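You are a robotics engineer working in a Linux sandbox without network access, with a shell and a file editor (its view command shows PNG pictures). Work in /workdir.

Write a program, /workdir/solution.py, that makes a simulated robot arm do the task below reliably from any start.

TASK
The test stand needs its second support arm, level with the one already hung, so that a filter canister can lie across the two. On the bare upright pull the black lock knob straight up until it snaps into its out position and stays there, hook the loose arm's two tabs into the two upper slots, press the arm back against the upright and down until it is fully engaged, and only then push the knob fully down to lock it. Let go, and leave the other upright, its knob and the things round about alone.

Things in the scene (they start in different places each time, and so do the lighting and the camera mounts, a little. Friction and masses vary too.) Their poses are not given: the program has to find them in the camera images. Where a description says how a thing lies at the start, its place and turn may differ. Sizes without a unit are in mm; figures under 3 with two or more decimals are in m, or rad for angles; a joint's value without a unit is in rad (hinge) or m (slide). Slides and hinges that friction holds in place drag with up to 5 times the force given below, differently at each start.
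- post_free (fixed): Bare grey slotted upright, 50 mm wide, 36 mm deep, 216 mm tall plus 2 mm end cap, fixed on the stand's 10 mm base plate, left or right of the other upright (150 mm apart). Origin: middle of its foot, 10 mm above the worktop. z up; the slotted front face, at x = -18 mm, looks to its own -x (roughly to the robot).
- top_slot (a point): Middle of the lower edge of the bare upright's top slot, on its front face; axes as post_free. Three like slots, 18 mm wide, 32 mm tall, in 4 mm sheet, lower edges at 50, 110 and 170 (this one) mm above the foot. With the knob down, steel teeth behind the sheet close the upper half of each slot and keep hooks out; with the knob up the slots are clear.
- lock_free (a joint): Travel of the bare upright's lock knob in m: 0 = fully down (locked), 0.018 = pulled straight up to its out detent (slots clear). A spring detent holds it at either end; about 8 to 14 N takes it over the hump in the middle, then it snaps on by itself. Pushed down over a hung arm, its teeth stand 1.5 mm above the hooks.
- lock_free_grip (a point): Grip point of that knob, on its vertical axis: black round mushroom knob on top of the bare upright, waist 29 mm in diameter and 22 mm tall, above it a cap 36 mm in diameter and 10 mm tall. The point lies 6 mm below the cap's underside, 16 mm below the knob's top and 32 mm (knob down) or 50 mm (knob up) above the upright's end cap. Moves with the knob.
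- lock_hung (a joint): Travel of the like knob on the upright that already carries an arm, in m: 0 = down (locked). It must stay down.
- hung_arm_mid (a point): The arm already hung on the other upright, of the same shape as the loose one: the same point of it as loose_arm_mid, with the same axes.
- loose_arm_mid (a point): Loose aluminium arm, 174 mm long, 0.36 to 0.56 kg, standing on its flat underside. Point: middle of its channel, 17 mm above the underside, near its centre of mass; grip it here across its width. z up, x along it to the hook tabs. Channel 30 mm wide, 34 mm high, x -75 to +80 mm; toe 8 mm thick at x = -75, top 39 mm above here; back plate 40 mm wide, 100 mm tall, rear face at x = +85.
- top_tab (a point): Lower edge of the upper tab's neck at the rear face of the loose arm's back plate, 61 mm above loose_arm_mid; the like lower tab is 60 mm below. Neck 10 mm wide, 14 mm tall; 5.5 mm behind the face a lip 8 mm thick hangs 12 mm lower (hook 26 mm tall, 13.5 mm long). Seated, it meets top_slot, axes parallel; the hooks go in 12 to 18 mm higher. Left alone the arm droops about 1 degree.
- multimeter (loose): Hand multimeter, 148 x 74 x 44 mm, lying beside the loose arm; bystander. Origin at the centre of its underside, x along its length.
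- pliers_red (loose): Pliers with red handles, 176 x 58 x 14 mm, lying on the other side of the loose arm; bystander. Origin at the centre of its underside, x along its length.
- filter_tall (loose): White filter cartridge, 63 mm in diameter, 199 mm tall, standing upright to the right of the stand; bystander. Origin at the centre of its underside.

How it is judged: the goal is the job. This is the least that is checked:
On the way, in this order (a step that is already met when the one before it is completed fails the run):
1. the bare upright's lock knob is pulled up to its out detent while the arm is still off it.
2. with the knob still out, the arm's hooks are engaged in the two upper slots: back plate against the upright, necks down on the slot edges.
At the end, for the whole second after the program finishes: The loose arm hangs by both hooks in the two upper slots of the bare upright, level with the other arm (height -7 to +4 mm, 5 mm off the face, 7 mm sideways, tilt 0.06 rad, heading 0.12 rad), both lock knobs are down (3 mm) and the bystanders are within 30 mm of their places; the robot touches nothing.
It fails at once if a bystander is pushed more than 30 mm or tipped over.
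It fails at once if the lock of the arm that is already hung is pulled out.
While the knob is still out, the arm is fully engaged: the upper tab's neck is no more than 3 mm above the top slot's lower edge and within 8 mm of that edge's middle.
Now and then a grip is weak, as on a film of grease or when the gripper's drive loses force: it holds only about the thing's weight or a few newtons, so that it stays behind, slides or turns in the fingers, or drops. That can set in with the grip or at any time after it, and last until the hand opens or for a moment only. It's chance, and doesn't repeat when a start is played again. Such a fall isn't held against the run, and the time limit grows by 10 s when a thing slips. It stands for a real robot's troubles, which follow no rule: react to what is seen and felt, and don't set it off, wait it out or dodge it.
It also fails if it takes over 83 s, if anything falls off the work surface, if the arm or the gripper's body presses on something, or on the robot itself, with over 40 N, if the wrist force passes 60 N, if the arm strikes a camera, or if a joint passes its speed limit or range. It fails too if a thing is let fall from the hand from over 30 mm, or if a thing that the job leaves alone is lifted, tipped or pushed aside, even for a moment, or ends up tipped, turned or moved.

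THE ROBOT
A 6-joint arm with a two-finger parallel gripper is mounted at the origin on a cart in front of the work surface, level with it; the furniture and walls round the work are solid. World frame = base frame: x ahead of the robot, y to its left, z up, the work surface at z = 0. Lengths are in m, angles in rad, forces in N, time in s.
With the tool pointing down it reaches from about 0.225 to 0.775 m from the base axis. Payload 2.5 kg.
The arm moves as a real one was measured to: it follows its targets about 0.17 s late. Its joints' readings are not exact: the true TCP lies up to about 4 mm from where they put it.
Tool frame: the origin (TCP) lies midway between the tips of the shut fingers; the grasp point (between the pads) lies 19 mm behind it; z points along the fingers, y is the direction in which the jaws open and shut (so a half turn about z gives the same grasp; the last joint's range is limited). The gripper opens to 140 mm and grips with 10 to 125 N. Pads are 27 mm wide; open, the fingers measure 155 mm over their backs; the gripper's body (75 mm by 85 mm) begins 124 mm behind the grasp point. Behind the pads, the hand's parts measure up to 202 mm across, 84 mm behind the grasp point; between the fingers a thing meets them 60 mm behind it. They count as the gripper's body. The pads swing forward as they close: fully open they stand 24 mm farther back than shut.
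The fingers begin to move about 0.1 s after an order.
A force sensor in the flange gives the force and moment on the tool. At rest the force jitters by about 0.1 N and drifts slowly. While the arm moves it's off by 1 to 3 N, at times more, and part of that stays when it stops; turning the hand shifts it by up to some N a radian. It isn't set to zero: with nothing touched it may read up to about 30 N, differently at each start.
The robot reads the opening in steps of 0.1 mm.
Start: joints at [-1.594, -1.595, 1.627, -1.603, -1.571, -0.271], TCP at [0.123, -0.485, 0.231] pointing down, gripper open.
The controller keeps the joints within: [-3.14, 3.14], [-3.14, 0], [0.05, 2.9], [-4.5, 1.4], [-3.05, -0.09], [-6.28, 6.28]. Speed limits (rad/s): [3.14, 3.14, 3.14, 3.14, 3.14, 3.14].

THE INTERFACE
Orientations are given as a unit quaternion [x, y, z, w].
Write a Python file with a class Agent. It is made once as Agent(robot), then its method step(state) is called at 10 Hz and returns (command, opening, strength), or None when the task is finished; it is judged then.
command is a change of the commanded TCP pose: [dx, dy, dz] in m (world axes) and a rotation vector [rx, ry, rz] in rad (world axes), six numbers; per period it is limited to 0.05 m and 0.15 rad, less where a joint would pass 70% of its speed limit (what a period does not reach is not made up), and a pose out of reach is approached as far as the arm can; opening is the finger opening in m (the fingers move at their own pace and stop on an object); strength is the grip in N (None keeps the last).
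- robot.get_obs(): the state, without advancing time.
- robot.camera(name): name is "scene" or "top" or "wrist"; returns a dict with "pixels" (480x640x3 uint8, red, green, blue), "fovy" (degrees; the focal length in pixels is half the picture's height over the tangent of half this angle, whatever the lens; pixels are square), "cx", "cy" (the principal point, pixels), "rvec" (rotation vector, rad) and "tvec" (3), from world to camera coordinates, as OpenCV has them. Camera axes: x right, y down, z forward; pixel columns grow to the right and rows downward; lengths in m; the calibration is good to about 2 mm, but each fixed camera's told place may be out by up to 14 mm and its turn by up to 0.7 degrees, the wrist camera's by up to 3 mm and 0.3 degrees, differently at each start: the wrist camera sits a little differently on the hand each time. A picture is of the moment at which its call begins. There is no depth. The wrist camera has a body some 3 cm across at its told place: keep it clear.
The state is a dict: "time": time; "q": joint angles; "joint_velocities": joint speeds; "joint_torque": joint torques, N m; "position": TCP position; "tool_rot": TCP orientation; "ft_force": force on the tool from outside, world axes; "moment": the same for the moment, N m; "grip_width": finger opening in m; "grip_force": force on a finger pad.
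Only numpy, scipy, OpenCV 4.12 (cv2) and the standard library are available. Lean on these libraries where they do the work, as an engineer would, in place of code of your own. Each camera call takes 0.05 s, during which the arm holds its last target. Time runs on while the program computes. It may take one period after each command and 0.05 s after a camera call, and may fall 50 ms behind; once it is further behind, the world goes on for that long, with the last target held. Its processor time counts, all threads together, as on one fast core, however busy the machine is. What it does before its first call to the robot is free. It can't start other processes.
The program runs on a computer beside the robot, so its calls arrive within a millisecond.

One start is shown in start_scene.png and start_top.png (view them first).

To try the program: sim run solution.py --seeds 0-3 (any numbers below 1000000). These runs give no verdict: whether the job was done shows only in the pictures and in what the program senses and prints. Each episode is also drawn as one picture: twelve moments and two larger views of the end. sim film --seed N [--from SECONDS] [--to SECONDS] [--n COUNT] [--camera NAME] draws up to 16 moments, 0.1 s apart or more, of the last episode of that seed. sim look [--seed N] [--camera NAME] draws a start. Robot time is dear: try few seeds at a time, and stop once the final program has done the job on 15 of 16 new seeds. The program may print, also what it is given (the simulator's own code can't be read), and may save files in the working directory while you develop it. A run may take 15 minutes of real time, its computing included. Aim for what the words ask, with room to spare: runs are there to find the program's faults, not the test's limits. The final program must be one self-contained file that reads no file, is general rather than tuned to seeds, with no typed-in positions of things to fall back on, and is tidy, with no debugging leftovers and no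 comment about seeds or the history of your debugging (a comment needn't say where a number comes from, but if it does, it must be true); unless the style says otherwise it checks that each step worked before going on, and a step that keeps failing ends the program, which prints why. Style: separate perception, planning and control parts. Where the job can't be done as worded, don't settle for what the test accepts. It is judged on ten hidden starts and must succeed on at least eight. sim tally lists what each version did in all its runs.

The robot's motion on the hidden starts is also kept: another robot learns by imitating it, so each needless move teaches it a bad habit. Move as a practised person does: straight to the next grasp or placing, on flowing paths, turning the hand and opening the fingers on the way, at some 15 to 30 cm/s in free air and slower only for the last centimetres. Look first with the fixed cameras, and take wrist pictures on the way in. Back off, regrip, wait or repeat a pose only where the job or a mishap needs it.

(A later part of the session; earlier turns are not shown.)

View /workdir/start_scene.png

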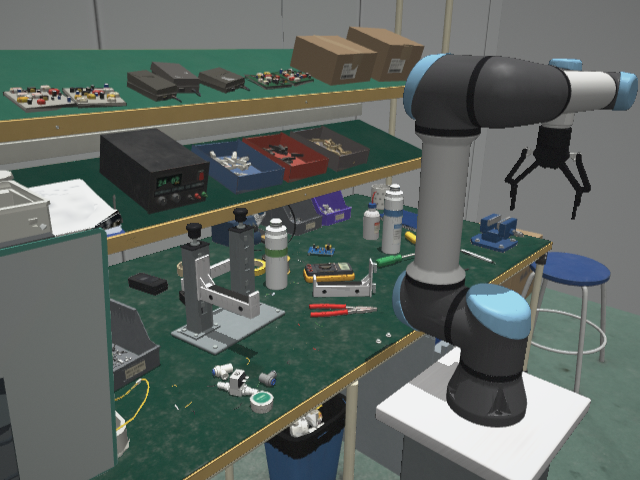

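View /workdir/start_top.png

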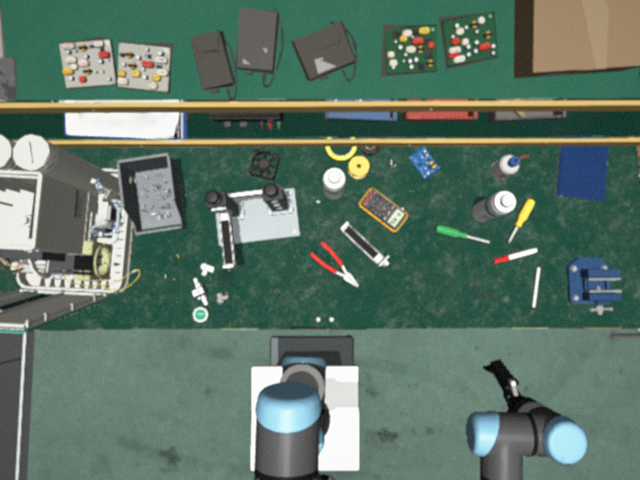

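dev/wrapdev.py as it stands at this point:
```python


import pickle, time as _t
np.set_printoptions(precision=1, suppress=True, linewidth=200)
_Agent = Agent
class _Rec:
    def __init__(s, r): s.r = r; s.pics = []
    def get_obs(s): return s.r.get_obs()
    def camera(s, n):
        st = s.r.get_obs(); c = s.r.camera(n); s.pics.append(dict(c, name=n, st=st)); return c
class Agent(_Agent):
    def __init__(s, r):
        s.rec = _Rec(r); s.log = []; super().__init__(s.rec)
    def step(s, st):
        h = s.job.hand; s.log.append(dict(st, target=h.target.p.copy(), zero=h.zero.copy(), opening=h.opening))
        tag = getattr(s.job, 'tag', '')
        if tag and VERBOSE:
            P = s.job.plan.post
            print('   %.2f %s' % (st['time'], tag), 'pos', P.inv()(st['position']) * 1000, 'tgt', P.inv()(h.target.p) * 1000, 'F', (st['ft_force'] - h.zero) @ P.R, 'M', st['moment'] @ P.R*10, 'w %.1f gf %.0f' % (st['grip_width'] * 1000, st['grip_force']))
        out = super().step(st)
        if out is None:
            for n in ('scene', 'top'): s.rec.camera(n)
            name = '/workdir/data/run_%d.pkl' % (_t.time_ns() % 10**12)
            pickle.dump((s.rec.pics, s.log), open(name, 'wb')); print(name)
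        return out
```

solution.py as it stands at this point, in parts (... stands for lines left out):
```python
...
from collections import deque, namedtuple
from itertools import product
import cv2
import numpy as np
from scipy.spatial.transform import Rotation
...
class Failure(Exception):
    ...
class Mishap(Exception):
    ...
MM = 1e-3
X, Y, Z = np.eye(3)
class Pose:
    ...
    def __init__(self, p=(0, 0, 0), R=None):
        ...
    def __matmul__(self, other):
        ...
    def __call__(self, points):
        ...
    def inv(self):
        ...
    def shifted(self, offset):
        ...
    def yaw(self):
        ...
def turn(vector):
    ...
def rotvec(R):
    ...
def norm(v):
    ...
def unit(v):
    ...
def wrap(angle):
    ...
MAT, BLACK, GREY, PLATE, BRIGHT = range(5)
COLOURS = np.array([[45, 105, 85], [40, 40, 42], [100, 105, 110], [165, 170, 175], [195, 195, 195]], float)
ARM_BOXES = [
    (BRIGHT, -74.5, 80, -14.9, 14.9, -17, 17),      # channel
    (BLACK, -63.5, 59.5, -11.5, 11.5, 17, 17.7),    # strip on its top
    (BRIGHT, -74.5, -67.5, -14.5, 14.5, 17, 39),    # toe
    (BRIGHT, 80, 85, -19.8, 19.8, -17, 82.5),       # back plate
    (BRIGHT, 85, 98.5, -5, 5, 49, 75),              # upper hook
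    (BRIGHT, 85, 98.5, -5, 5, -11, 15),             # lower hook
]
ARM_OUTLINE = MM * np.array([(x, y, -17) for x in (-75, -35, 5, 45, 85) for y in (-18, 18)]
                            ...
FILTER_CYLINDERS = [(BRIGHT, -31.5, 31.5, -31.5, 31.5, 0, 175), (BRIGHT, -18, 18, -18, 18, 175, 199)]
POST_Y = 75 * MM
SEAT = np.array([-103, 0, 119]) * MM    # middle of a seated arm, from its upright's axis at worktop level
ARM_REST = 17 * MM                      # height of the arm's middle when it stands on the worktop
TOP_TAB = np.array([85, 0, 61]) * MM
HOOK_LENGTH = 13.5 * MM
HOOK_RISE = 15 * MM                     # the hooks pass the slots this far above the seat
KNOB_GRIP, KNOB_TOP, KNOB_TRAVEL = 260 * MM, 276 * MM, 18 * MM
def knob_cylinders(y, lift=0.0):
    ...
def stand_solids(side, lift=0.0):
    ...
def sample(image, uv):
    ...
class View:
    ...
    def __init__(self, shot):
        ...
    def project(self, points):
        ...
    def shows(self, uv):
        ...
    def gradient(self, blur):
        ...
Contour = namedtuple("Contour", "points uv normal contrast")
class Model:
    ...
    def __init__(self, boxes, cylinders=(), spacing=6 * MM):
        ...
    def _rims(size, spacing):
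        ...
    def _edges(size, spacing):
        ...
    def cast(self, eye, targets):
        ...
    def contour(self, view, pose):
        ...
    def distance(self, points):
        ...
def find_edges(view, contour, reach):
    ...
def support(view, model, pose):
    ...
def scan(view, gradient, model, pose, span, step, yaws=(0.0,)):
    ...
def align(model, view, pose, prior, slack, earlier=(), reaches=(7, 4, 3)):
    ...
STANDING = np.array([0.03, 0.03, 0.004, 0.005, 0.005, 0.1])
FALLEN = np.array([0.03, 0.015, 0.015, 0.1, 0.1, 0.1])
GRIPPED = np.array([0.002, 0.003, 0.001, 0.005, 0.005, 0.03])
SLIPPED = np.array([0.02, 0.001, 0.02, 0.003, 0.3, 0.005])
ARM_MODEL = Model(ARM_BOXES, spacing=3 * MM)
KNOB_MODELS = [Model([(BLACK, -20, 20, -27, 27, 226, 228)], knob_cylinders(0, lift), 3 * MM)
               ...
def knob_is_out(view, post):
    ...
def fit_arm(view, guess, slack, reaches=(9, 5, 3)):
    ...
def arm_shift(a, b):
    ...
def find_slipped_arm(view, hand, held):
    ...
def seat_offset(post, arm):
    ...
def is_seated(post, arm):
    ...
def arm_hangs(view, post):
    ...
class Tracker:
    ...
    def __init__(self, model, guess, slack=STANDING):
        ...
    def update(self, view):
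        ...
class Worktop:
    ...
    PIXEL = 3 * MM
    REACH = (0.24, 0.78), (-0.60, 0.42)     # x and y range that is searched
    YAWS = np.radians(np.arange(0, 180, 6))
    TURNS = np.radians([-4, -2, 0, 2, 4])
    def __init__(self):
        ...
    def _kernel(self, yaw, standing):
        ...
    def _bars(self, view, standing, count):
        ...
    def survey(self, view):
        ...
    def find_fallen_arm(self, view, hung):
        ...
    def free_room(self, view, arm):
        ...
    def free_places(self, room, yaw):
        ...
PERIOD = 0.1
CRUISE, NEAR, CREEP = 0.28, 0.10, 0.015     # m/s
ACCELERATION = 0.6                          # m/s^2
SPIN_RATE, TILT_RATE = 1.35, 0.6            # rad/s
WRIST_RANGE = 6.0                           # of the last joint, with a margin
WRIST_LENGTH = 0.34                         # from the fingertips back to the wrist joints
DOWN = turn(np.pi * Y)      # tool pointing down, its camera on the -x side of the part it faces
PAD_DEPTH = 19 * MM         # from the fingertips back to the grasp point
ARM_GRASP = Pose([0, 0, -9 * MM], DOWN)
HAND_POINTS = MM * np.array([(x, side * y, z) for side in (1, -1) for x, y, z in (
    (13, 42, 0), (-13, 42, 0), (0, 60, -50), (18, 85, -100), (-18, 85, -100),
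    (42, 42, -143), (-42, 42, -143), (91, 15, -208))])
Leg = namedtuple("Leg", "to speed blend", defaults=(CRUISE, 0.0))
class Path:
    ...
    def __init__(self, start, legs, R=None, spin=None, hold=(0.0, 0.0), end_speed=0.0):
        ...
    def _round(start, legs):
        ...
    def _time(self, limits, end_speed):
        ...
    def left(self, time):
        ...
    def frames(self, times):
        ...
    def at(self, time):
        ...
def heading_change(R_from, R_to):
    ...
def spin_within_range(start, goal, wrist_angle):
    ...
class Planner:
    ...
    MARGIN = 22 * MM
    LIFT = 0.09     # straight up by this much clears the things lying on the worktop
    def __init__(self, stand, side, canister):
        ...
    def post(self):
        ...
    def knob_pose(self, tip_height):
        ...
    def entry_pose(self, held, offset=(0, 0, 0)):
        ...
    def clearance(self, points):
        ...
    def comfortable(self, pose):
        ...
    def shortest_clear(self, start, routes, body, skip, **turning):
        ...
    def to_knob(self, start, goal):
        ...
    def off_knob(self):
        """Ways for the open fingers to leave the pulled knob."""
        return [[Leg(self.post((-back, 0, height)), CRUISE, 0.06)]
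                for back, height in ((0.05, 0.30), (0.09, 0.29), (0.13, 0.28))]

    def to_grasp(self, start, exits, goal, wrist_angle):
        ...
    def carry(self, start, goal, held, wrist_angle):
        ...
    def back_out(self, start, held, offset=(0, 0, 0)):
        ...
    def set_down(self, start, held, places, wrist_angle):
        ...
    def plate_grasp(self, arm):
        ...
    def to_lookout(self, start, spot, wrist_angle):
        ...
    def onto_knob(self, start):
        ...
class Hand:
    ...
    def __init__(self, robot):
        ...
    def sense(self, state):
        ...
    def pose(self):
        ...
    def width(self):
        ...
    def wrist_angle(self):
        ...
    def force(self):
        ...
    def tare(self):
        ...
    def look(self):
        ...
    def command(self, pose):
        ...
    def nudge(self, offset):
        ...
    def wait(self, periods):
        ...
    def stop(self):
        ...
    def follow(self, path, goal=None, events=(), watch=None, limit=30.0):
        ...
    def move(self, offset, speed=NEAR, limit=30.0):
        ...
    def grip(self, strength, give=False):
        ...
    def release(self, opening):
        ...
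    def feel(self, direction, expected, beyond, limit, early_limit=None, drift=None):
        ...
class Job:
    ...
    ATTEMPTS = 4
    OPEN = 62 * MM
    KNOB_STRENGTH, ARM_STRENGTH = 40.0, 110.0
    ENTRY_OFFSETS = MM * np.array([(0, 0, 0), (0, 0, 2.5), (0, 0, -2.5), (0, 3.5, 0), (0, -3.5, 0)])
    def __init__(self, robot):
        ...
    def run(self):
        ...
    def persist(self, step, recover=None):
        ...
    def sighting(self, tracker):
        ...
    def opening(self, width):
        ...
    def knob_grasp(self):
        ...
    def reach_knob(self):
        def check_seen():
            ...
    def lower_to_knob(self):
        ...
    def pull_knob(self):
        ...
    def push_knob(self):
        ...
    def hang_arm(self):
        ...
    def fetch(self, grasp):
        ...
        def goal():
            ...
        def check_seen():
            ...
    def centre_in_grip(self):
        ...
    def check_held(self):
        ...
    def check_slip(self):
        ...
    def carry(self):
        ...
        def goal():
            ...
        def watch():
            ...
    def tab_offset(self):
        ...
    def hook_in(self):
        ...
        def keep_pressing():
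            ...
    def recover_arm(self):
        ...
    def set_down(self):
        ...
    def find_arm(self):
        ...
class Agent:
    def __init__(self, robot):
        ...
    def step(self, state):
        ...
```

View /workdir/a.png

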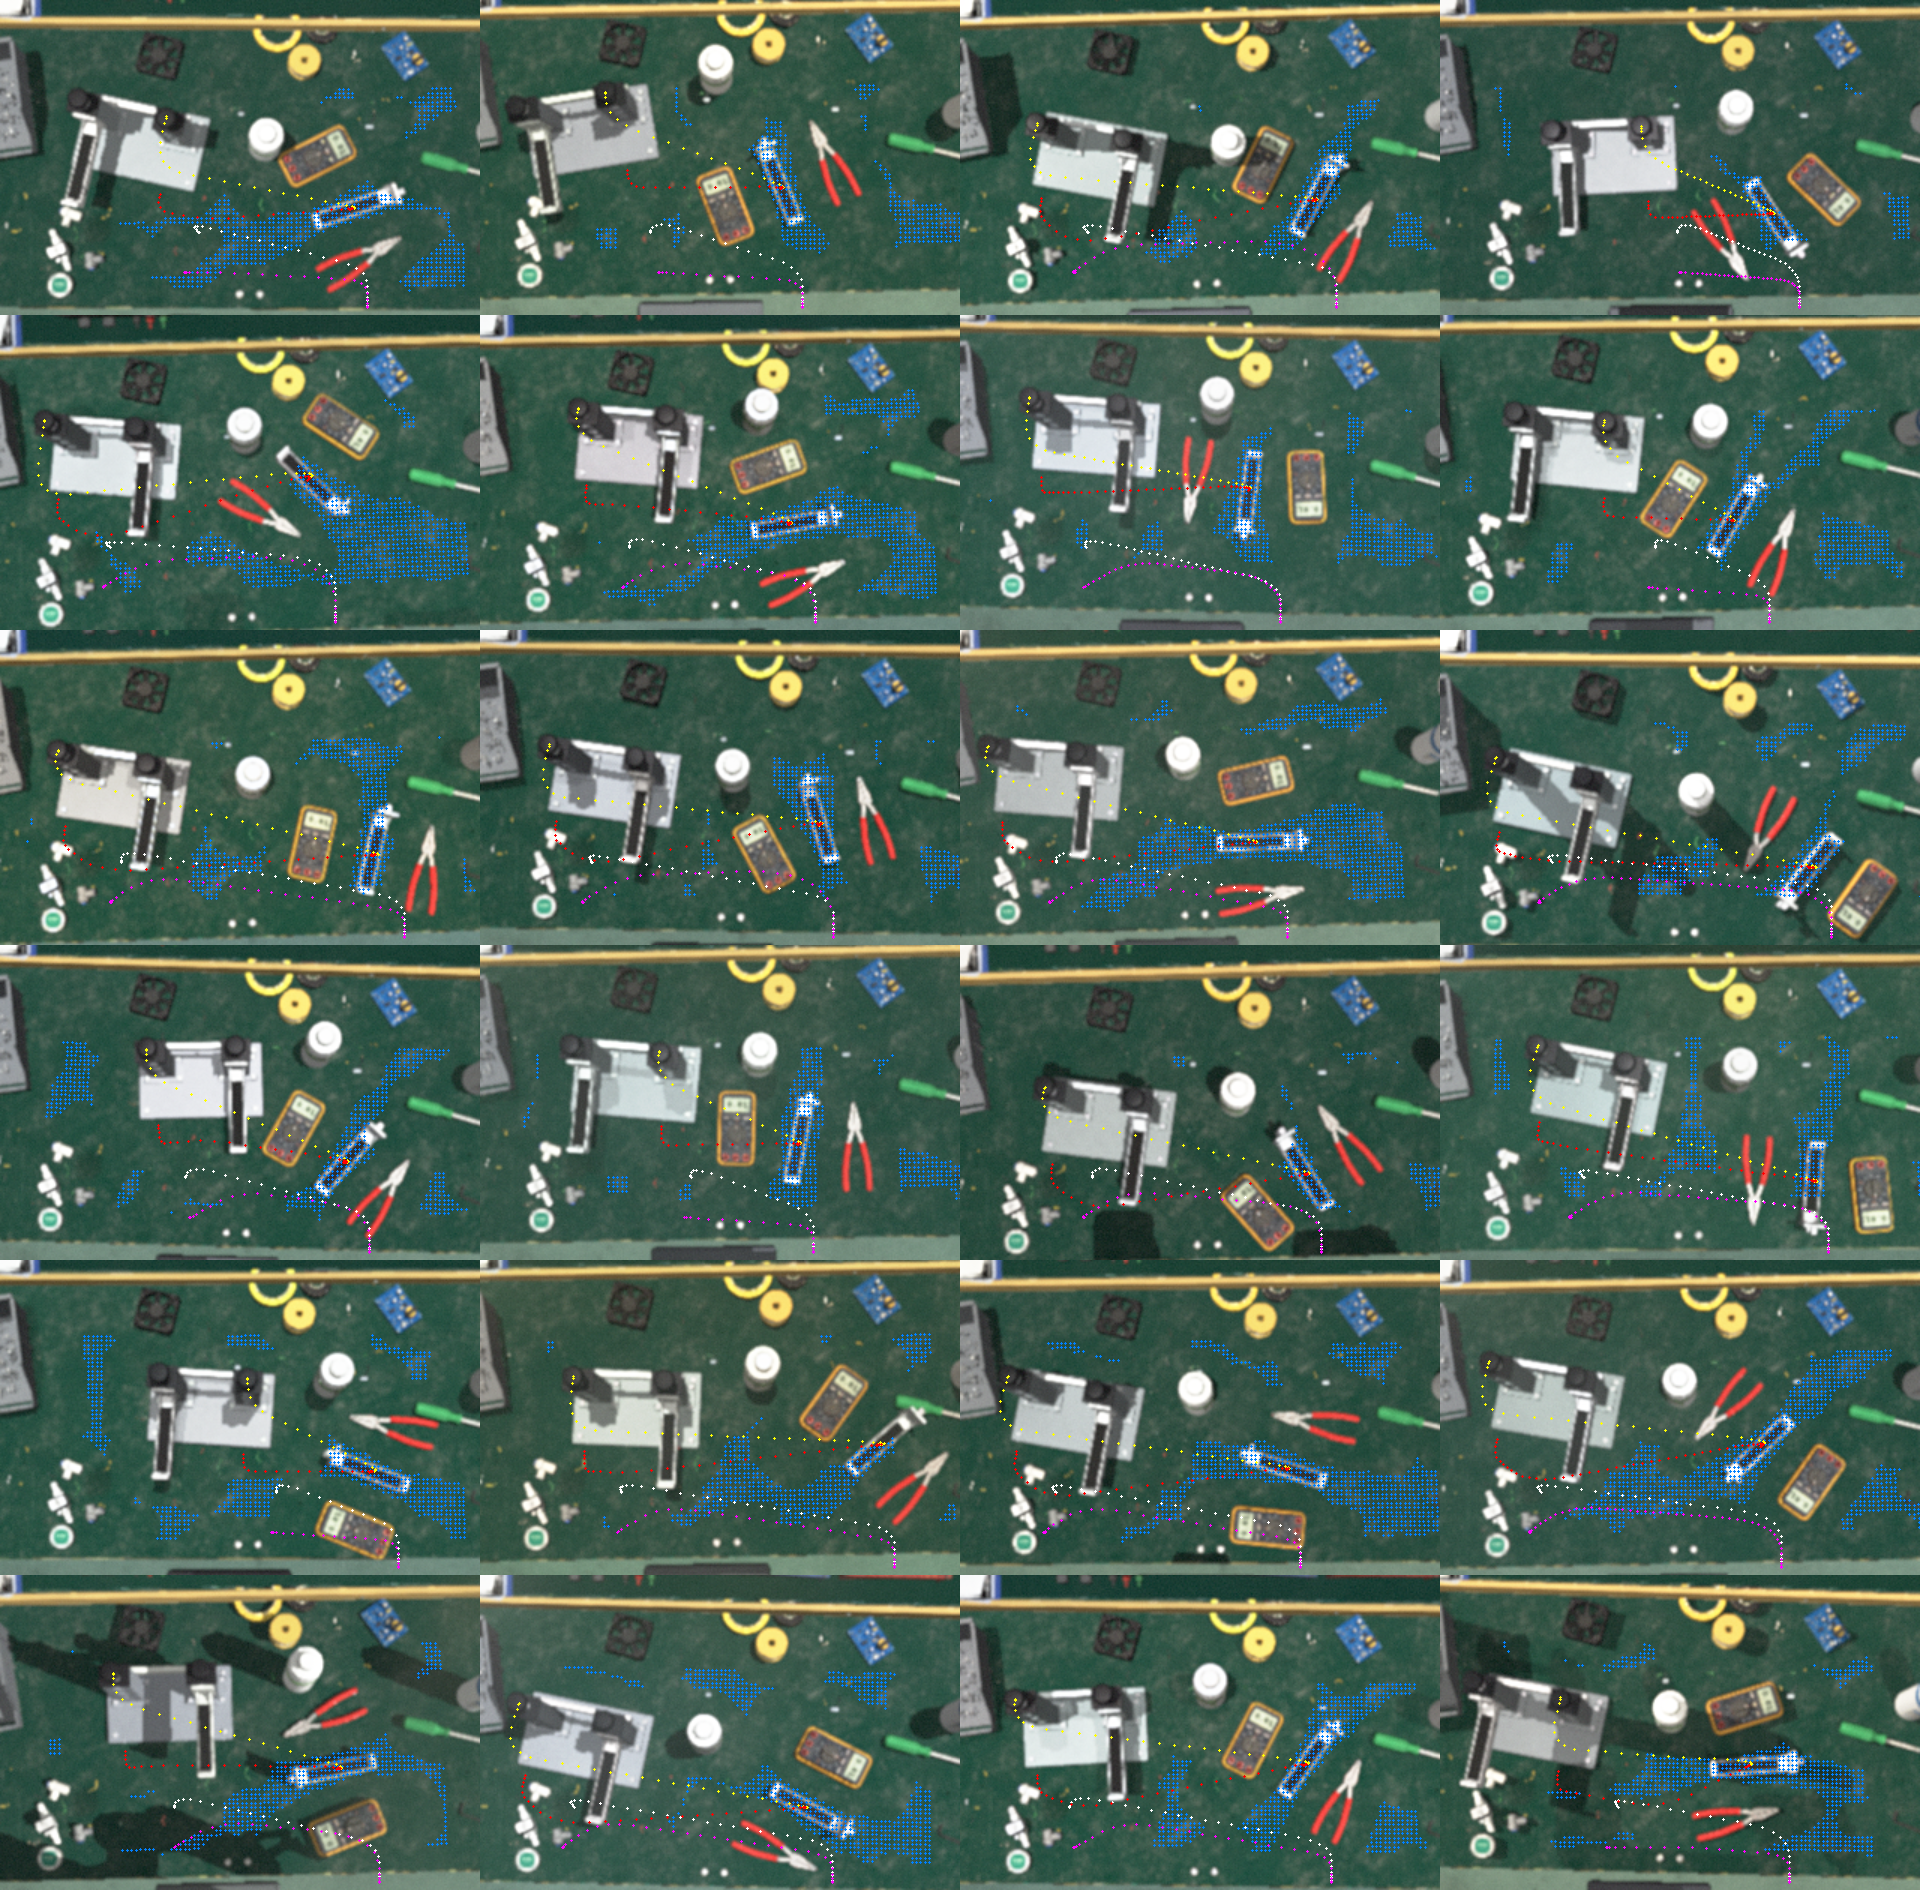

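```bash
cd /workdir/dev; python - <<'E'
s=open('p2.py').read()
s=s.replace('''        return [[Leg(self.post((-back, 0, height)), CRUISE, 0.06)]
                for back, height in ((0.05, 0.30), (0.09, 0.29), (0.13, 0.28))]
''','''        out = Leg(self.post((-0.055, 0, 0.30)), CRUISE, 0.05)
        return [[out]] + [[out, Leg(self.post((-back, -0.14, height)), CRUISE, 0.1)]
                          for back, height in product((0.10, 0.14), (0.25, 0.29))]
''')
open('p2.py','w').write(s)
s=open('wrapdev.py').read()
s=s.replace("        out = super().step(st)\n",'''        out = super().step(st)
        if out is not None and FAULT:
            kind, delay = FAULT
            if not hasattr(s, 't0') and (s.job.held is not None if kind != 'knob' else getattr(s.job, 'tag', '') == 'knob'): s.t0 = st['time'] + delay; s.done = False
            if hasattr(s, 't0') and not s.done and st['time'] >= s.t0:
                age = st['time'] - s.t0
                if age < .1: print('  >>> inject', kind, st['time'], st['position'] * 1000)
                if kind == 'drop': out = (out[0], .034, out[2]); s.done = age > .25
                if kind == 'blink': out = (out[0], .0302, out[2]); s.done = age > .05
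                if out[1] > .04: s.done = True
                elif kind == 'weak': out = (out[0], WEAK, 10)
                elif kind == 'knob': out = (out[0], .0359, 10)
''')
open('wrapdev.py','w').write(s)
E
cat > mk.sh <<'E'
cd /workdir/dev; cat p1.py p2.py p3.py > full.py; grep -v '# DBG' full.py > ../solution.py
(cat full.py; echo "VERBOSE=${1:-0}; FAULT=${2:-None}; WEAK=${3:-.0297}"; cat wrapdev.py) > devrun.py
E
sh mk.sh 0; cd ..; sim run dev/devrun.py --seeds 7-12
```

```text
seed 7: ran (18.42 s, 0.17 s of it while the program computed)
  peaks (forces smoothed over 0.04 s; joint_speed as a share of its limit): {'wrist_N': 24.85, 'joint_speed': 0.55}
  printed:
      see [614.5 124.3   1.4] [ 0.4 -0.5] -6.71 sup 0.82
      see [613.9 123.9   1.6] [ 0.4 -0.6] -6.81 sup 0.89
      see [613.1 123.7   1.5] [ 0.4 -0.5] -6.82 sup 0.90
      knob support down 0.64 out 0.89
      route clearance 28 len 0.47 (direct 0.37) dur 2.5
      see [ 440.7 -176.9   15.8] [-0. -0.] -31.75 sup 0.99
      see [ 440.7 -176.9   17.5] [ 0.2 -0.1] -31.79 sup 0.96
      see [ 440.5 -177.1   17.9] [ 0.2 -0.2] -31.80 sup 0.99
      gripped 0.87 [-0.1 -1.1 -0.6] w 25.5
      route clearance 37 len 0.35 (direct 0.27) dur 2.0
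      9.0 held 0.90 shift 0.3 w 25.5 gf 108
      9.7 held 0.90 shift 0.5 w 25.5 gf 108
      10.3 held 0.89 shift 0.3 w 25.5 gf 108
      in True [-0.1  0.1 13.5] [-13.7  -0.8   2.2]
      down [-0.9 -0.  -1.1] [-19.5   0.1  22.8]
      12.8 held 0.93 shift 1.2 w 25.5 gf 110
      hangs? 0.83 [-1.8 -0.3  0.8] [-0. -0. -0.]
      knob [ -0.1  -0.2 275.5] [-5.6  0.8 15.5]
      knob support down 0.98 out 0.55
      hangs? 0.93 [-0.5  0.8 -0.6] [ 0.1 -0.   0. ]
    /workdir/data/run_512819797257.pkl
seed 8: ran (21.61 s, 0.16 s of it while the program computed)
  peaks (forces smoothed over 0.04 s; joint_speed as a share of its limit): {'wrist_N': 18.21, 'joint_speed': 0.54}
  printed:
      see [591.7 171.    0.2] [ 0.4 -0.4] -10.40 sup 0.85
      see [590.6 170.7   0.9] [ 0.3 -0.4] -10.43 sup 0.91
      see [590.  170.6   0.6] [ 0.3 -0.3] -10.39 sup 0.91
      knob support down 0.53 out 0.80
      route clearance 28 len 0.77 (direct 0.65) dur 3.7
      see [ 417.7 -319.6   14.4] [ 0.2 -0. ] -15.73 sup 1.00
      see [ 418.1 -318.7   17.8] [ 0.2 -0.1] -15.78 sup 0.98
      see [ 418.2 -318.8   17.8] [ 0.2 -0.1] -15.80 sup 0.99
      gripped 0.94 [-0.  -1.3 -0.5] w 25.5
      route clearance 27 len 0.75 (direct 0.60) dur 3.5
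      10.7 held 0.92 shift 0.3 w 25.5 gf 108
      11.5 held 0.94 shift 0.2 w 25.5 gf 108
      12.1 held 0.93 shift 0.3 w 25.5 gf 108
      12.8 held 0.94 shift 0.3 w 25.5 gf 108
      13.6 held 0.93 shift 0.7 w 25.5 gf 108
      in True [-0.   0.1 13.7] [-12.3  -0.8   2. ]
      down [-0.7  0.  -1.1] [-14.1  -3.1  16.5]
      16.0 held 0.87 shift 1.3 w 25.5 gf 109
      hangs? 0.84 [-1.5 -0.1  0.2] [-0.  -0.2  0. ]
      knob [ -0.   -0.1 275.7] [-5.1 -0.9 15. ]
      knob support down 0.92 out 0.49
      hangs? 0.94 [-1.2  1.6 -0.6] [ 0.1 -0.  -0. ]
    /workdir/data/run_527870513392.pkl
seed 9: ran (21.22 s, 0.17 s of it while the program computed)
  peaks (forces smoothed over 0.04 s; joint_speed as a share of its limit): {'wrist_N': 19.44, 'joint_speed': 0.53}
  printed:
      see [582.3 181.9  -0.6] [ 0.3 -0.3] -7.71 sup 0.81
      see [581.5 181.3   0.4] [ 0.2 -0.3] -7.78 sup 0.92
      see [581.1 181.    0.4] [ 0.2 -0.1] -7.76 sup 0.92
      knob support down 0.58 out 0.84
      route clearance 31 len 0.69 (direct 0.56) dur 3.3
      see [ 475.8 -232.    12. ] [ 0.  -0.1] 18.09 sup 1.00
      see [ 475.6 -230.4   17.7] [ 0. -0.] 18.10 sup 0.96
      see [ 475.9 -230.3   17.7] [ 0.1 -0.2] 18.06 sup 0.97
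      gripped 0.89 [ 0.1  0.8 -0.5] w 25.6
      route clearance 22 len 0.74 (direct 0.51) dur 3.3
      10.4 held 0.89 shift 0.2 w 25.5 gf 108
      11.1 held 0.89 shift 0.4 w 25.5 gf 108
      11.7 held 0.80 shift 0.9 w 25.5 gf 108
      12.4 held 0.85 shift 0.3 w 25.5 gf 108
      13.1 held 0.75 shift 1.4 w 25.5 gf 108
      in True [ 0.7  0.2 13.4] [-17.6  -2.    4.4]
      down [-0.1  0.1 -1. ] [-14.8  -3.5  17.4]
      15.6 held 0.84 shift 1.4 w 25.5 gf 110
      hangs? 0.76 [-1.  -0.2  0.8] [ 0.  -0.1 -0. ]
      knob [  0.   -0.  275.9] [-5.1 -0.6 16.9]
      knob support down 0.70 out 0.34
      hangs? 0.92 [-1.5  1.1 -0.3] [ 0.1 -0.  -0. ]
    /workdir/data/run_530470119832.pkl
seed 10: ran (21.47 s, 0.22 s of it while the program computed)
  peaks (forces smoothed over 0.04 s; joint_speed as a share of its limit): {'wrist_N': 22.23, 'joint_speed': 0.53}
  printed:
      see [597.8 206.4  -2.1] [ 0.1 -0.3] -5.91 sup 0.89
      see [597.3 206.3  -1.6] [ 0.1 -0.3] -5.95 sup 0.94
      see [596.9 206.4  -1.4] [ 0.1 -0.2] -5.96 sup 0.94
      knob support down 0.61 out 0.90
      route clearance 28 len 0.67 (direct 0.56) dur 3.3
      see [ 430.8 -182.    14.9] [-0.   0.1] -89.71 sup 1.00
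      see [ 430.8 -181.9   14.9] [-0.   0.1] -89.75 sup 1.00
      see [ 430.8 -181.6   15.6] [-0.  0.] -89.76 sup 0.98
      gripped 0.83 [ 0.4 -2.5 -1. ] w 25.9
      route clearance 23 len 0.64 (direct 0.49) dur 3.1
      10.8 held 0.85 shift 0.2 w 25.7 gf 108
      11.5 held 0.85 shift 0.2 w 25.7 gf 108
      12.0 held 0.83 shift 0.3 w 25.7 gf 108
      12.6 held 0.83 shift 0.4 w 25.7 gf 108
      13.3 held 0.58 shift 0.6 w 25.7 gf 108
      slipped support 0.64
      slip 0.8 [ 0.3 -2.6 -0.8] [-0.2 -0.2  0.2]
      in True [ 0.7  0.2 13.3] [-19.6  -0.6   2.6]
      down [-0.2  0.1 -0.7] [-15.6  -3.9  18.9]
      15.9 held 0.89 shift 0.7 w 25.7 gf 110
      hangs? 0.91 [-0.9  0.   0.4] [-0.  -0.1 -0. ]
      knob [  0.    0.  277.9] [-5.9 -1.2 20.4]
      knob support down 0.99 out 0.55
      hangs? 0.95 [-0.7  0.5 -0.2] [ 0.1 -0.1 -0. ]
    /workdir/data/run_512311478514.pkl
seed 11: ran (21.92 s, 0.17 s of it while the program computed)
  peaks (forces smoothed over 0.04 s; joint_speed as a share of its limit): {'wrist_N': 16.46, 'joint_speed': 0.6}
  printed:
      see [581.5 188.2  -0.1] [ 0.5 -0.5] -11.87 sup 0.67
      see [582.  187.6  -1. ] [ 0.6 -0.4] -11.87 sup 0.87
      see [581.2 186.7  -1. ] [ 0.4 -0.3] -11.96 sup 0.91
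      knob support down 0.44 out 0.45
      route clearance 31 len 0.77 (direct 0.63) dur 3.6
      see [ 417.4 -301.9    8.8] [-0.3 -0.1] 142.66 sup 0.70
      see [ 417.9 -300.1   12.6] [-0.5 -0.1] 141.37 sup 0.83
      see [ 418.2 -299.5   15. ] [ 0. -0.] 141.02 sup 0.99
      gripped 0.96 [0.  0.7 0.6] w 26.0
      route clearance 32 len 0.73 (direct 0.60) dur 3.7
      10.9 held 0.95 shift 0.4 w 25.9 gf 108
      11.7 held 0.95 shift 0.3 w 25.9 gf 108
      12.4 held 0.88 shift 0.7 w 25.9 gf 108
      13.2 held 0.88 shift 0.6 w 25.9 gf 108
      14.0 held 0.70 shift 0.6 w 25.9 gf 108
      in True [-0.5  0.1 13.5] [-16.1  -1.4   3.7]
      down [-1.2 -0.  -1.1] [-12.6  -2.5  15.4]
      16.4 held 0.94 shift 1.1 w 25.9 gf 109
      hangs? 0.85 [-2.2 -0.3  0.3] [ 0.  -0.2  0.1]
      knob [ -0.   -0.1 277.1] [-3.9 -1.1 15.3]
      knob support down 0.44 out 0.21
      hangs? 0.86 [-2.1  1.8 -0.6] [ 0.  -0.1 -0. ]
    /workdir/data/run_552586758141.pkl
seed 12: ran (19.67 s, 0.17 s of it while the program computed)
  peaks (forces smoothed over 0.04 s; joint_speed as a share of its limit): {'wrist_N': 18.86, 'joint_speed': 0.51}
  printed:
      see [622.4  25.2   1.3] [ 0.1 -0.6] 2.92 sup 0.91
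      see [621.4  25.    1.9] [ 0.  -0.5] 2.83 sup 0.91
      see [620.5  25.3   2.1] [ 0.  -0.4] 2.78 sup 0.91
      knob support down 0.60 out 0.86
      route clearance 30 len 0.59 (direct 0.48) dur 3.0
      see [ 436.2 -269.7   16.9] [-0.  0.] -40.29 sup 0.96
      see [ 436.7 -269.6   18.9] [ 0.  -0.1] -40.25 sup 0.99
      see [ 436.6 -269.5   19.2] [ 0.1 -0.1] -40.27 sup 0.99
      gripped 0.90 [ 0.1 -0.8 -0.9] w 25.4
      route clearance 32 len 0.54 (direct 0.39) dur 2.6
      9.5 held 0.90 shift 0.2 w 25.3 gf 108
      10.2 held 0.92 shift 0.4 w 25.3 gf 108
      10.7 held 0.92 shift 0.5 w 25.3 gf 108
      11.5 held 0.90 shift 0.2 w 25.3 gf 108
      in True [ 0.1  0.1 13.7] [-13.3  -0.    3.1]
      down [-0.7  0.1 -1.2] [-15.9  -0.1  17.6]
      13.9 held 0.94 shift 1.2 w 25.3 gf 109
      hangs? 0.83 [-1.6 -0.2  0.4] [-0.  -0.1 -0. ]
      knob [ -0.1  -0.  274.3] [-5.8 -0.4 16.7]
      knob support down 0.87 out 0.55
      hangs? 0.96 [-0.9  0.5 -0.3] [ 0.  -0.1  0. ]
    /workdir/data/run_544301185345.pkl
seed 7 drawn, picture: /workdir/pics/film_40_7.png
seed 8 drawn, picture: /workdir/pics/film_40_8.png
seed 9 drawn, picture: /workdir/pics/film_40_9.png
seed 10 drawn, picture: /workdir/pics/film_40_10.png
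seed 11 drawn, picture: /workdir/pics/film_40_11.png
seed 12 drawn, picture: /workdir/pics/film_40_12.png
6 run
```

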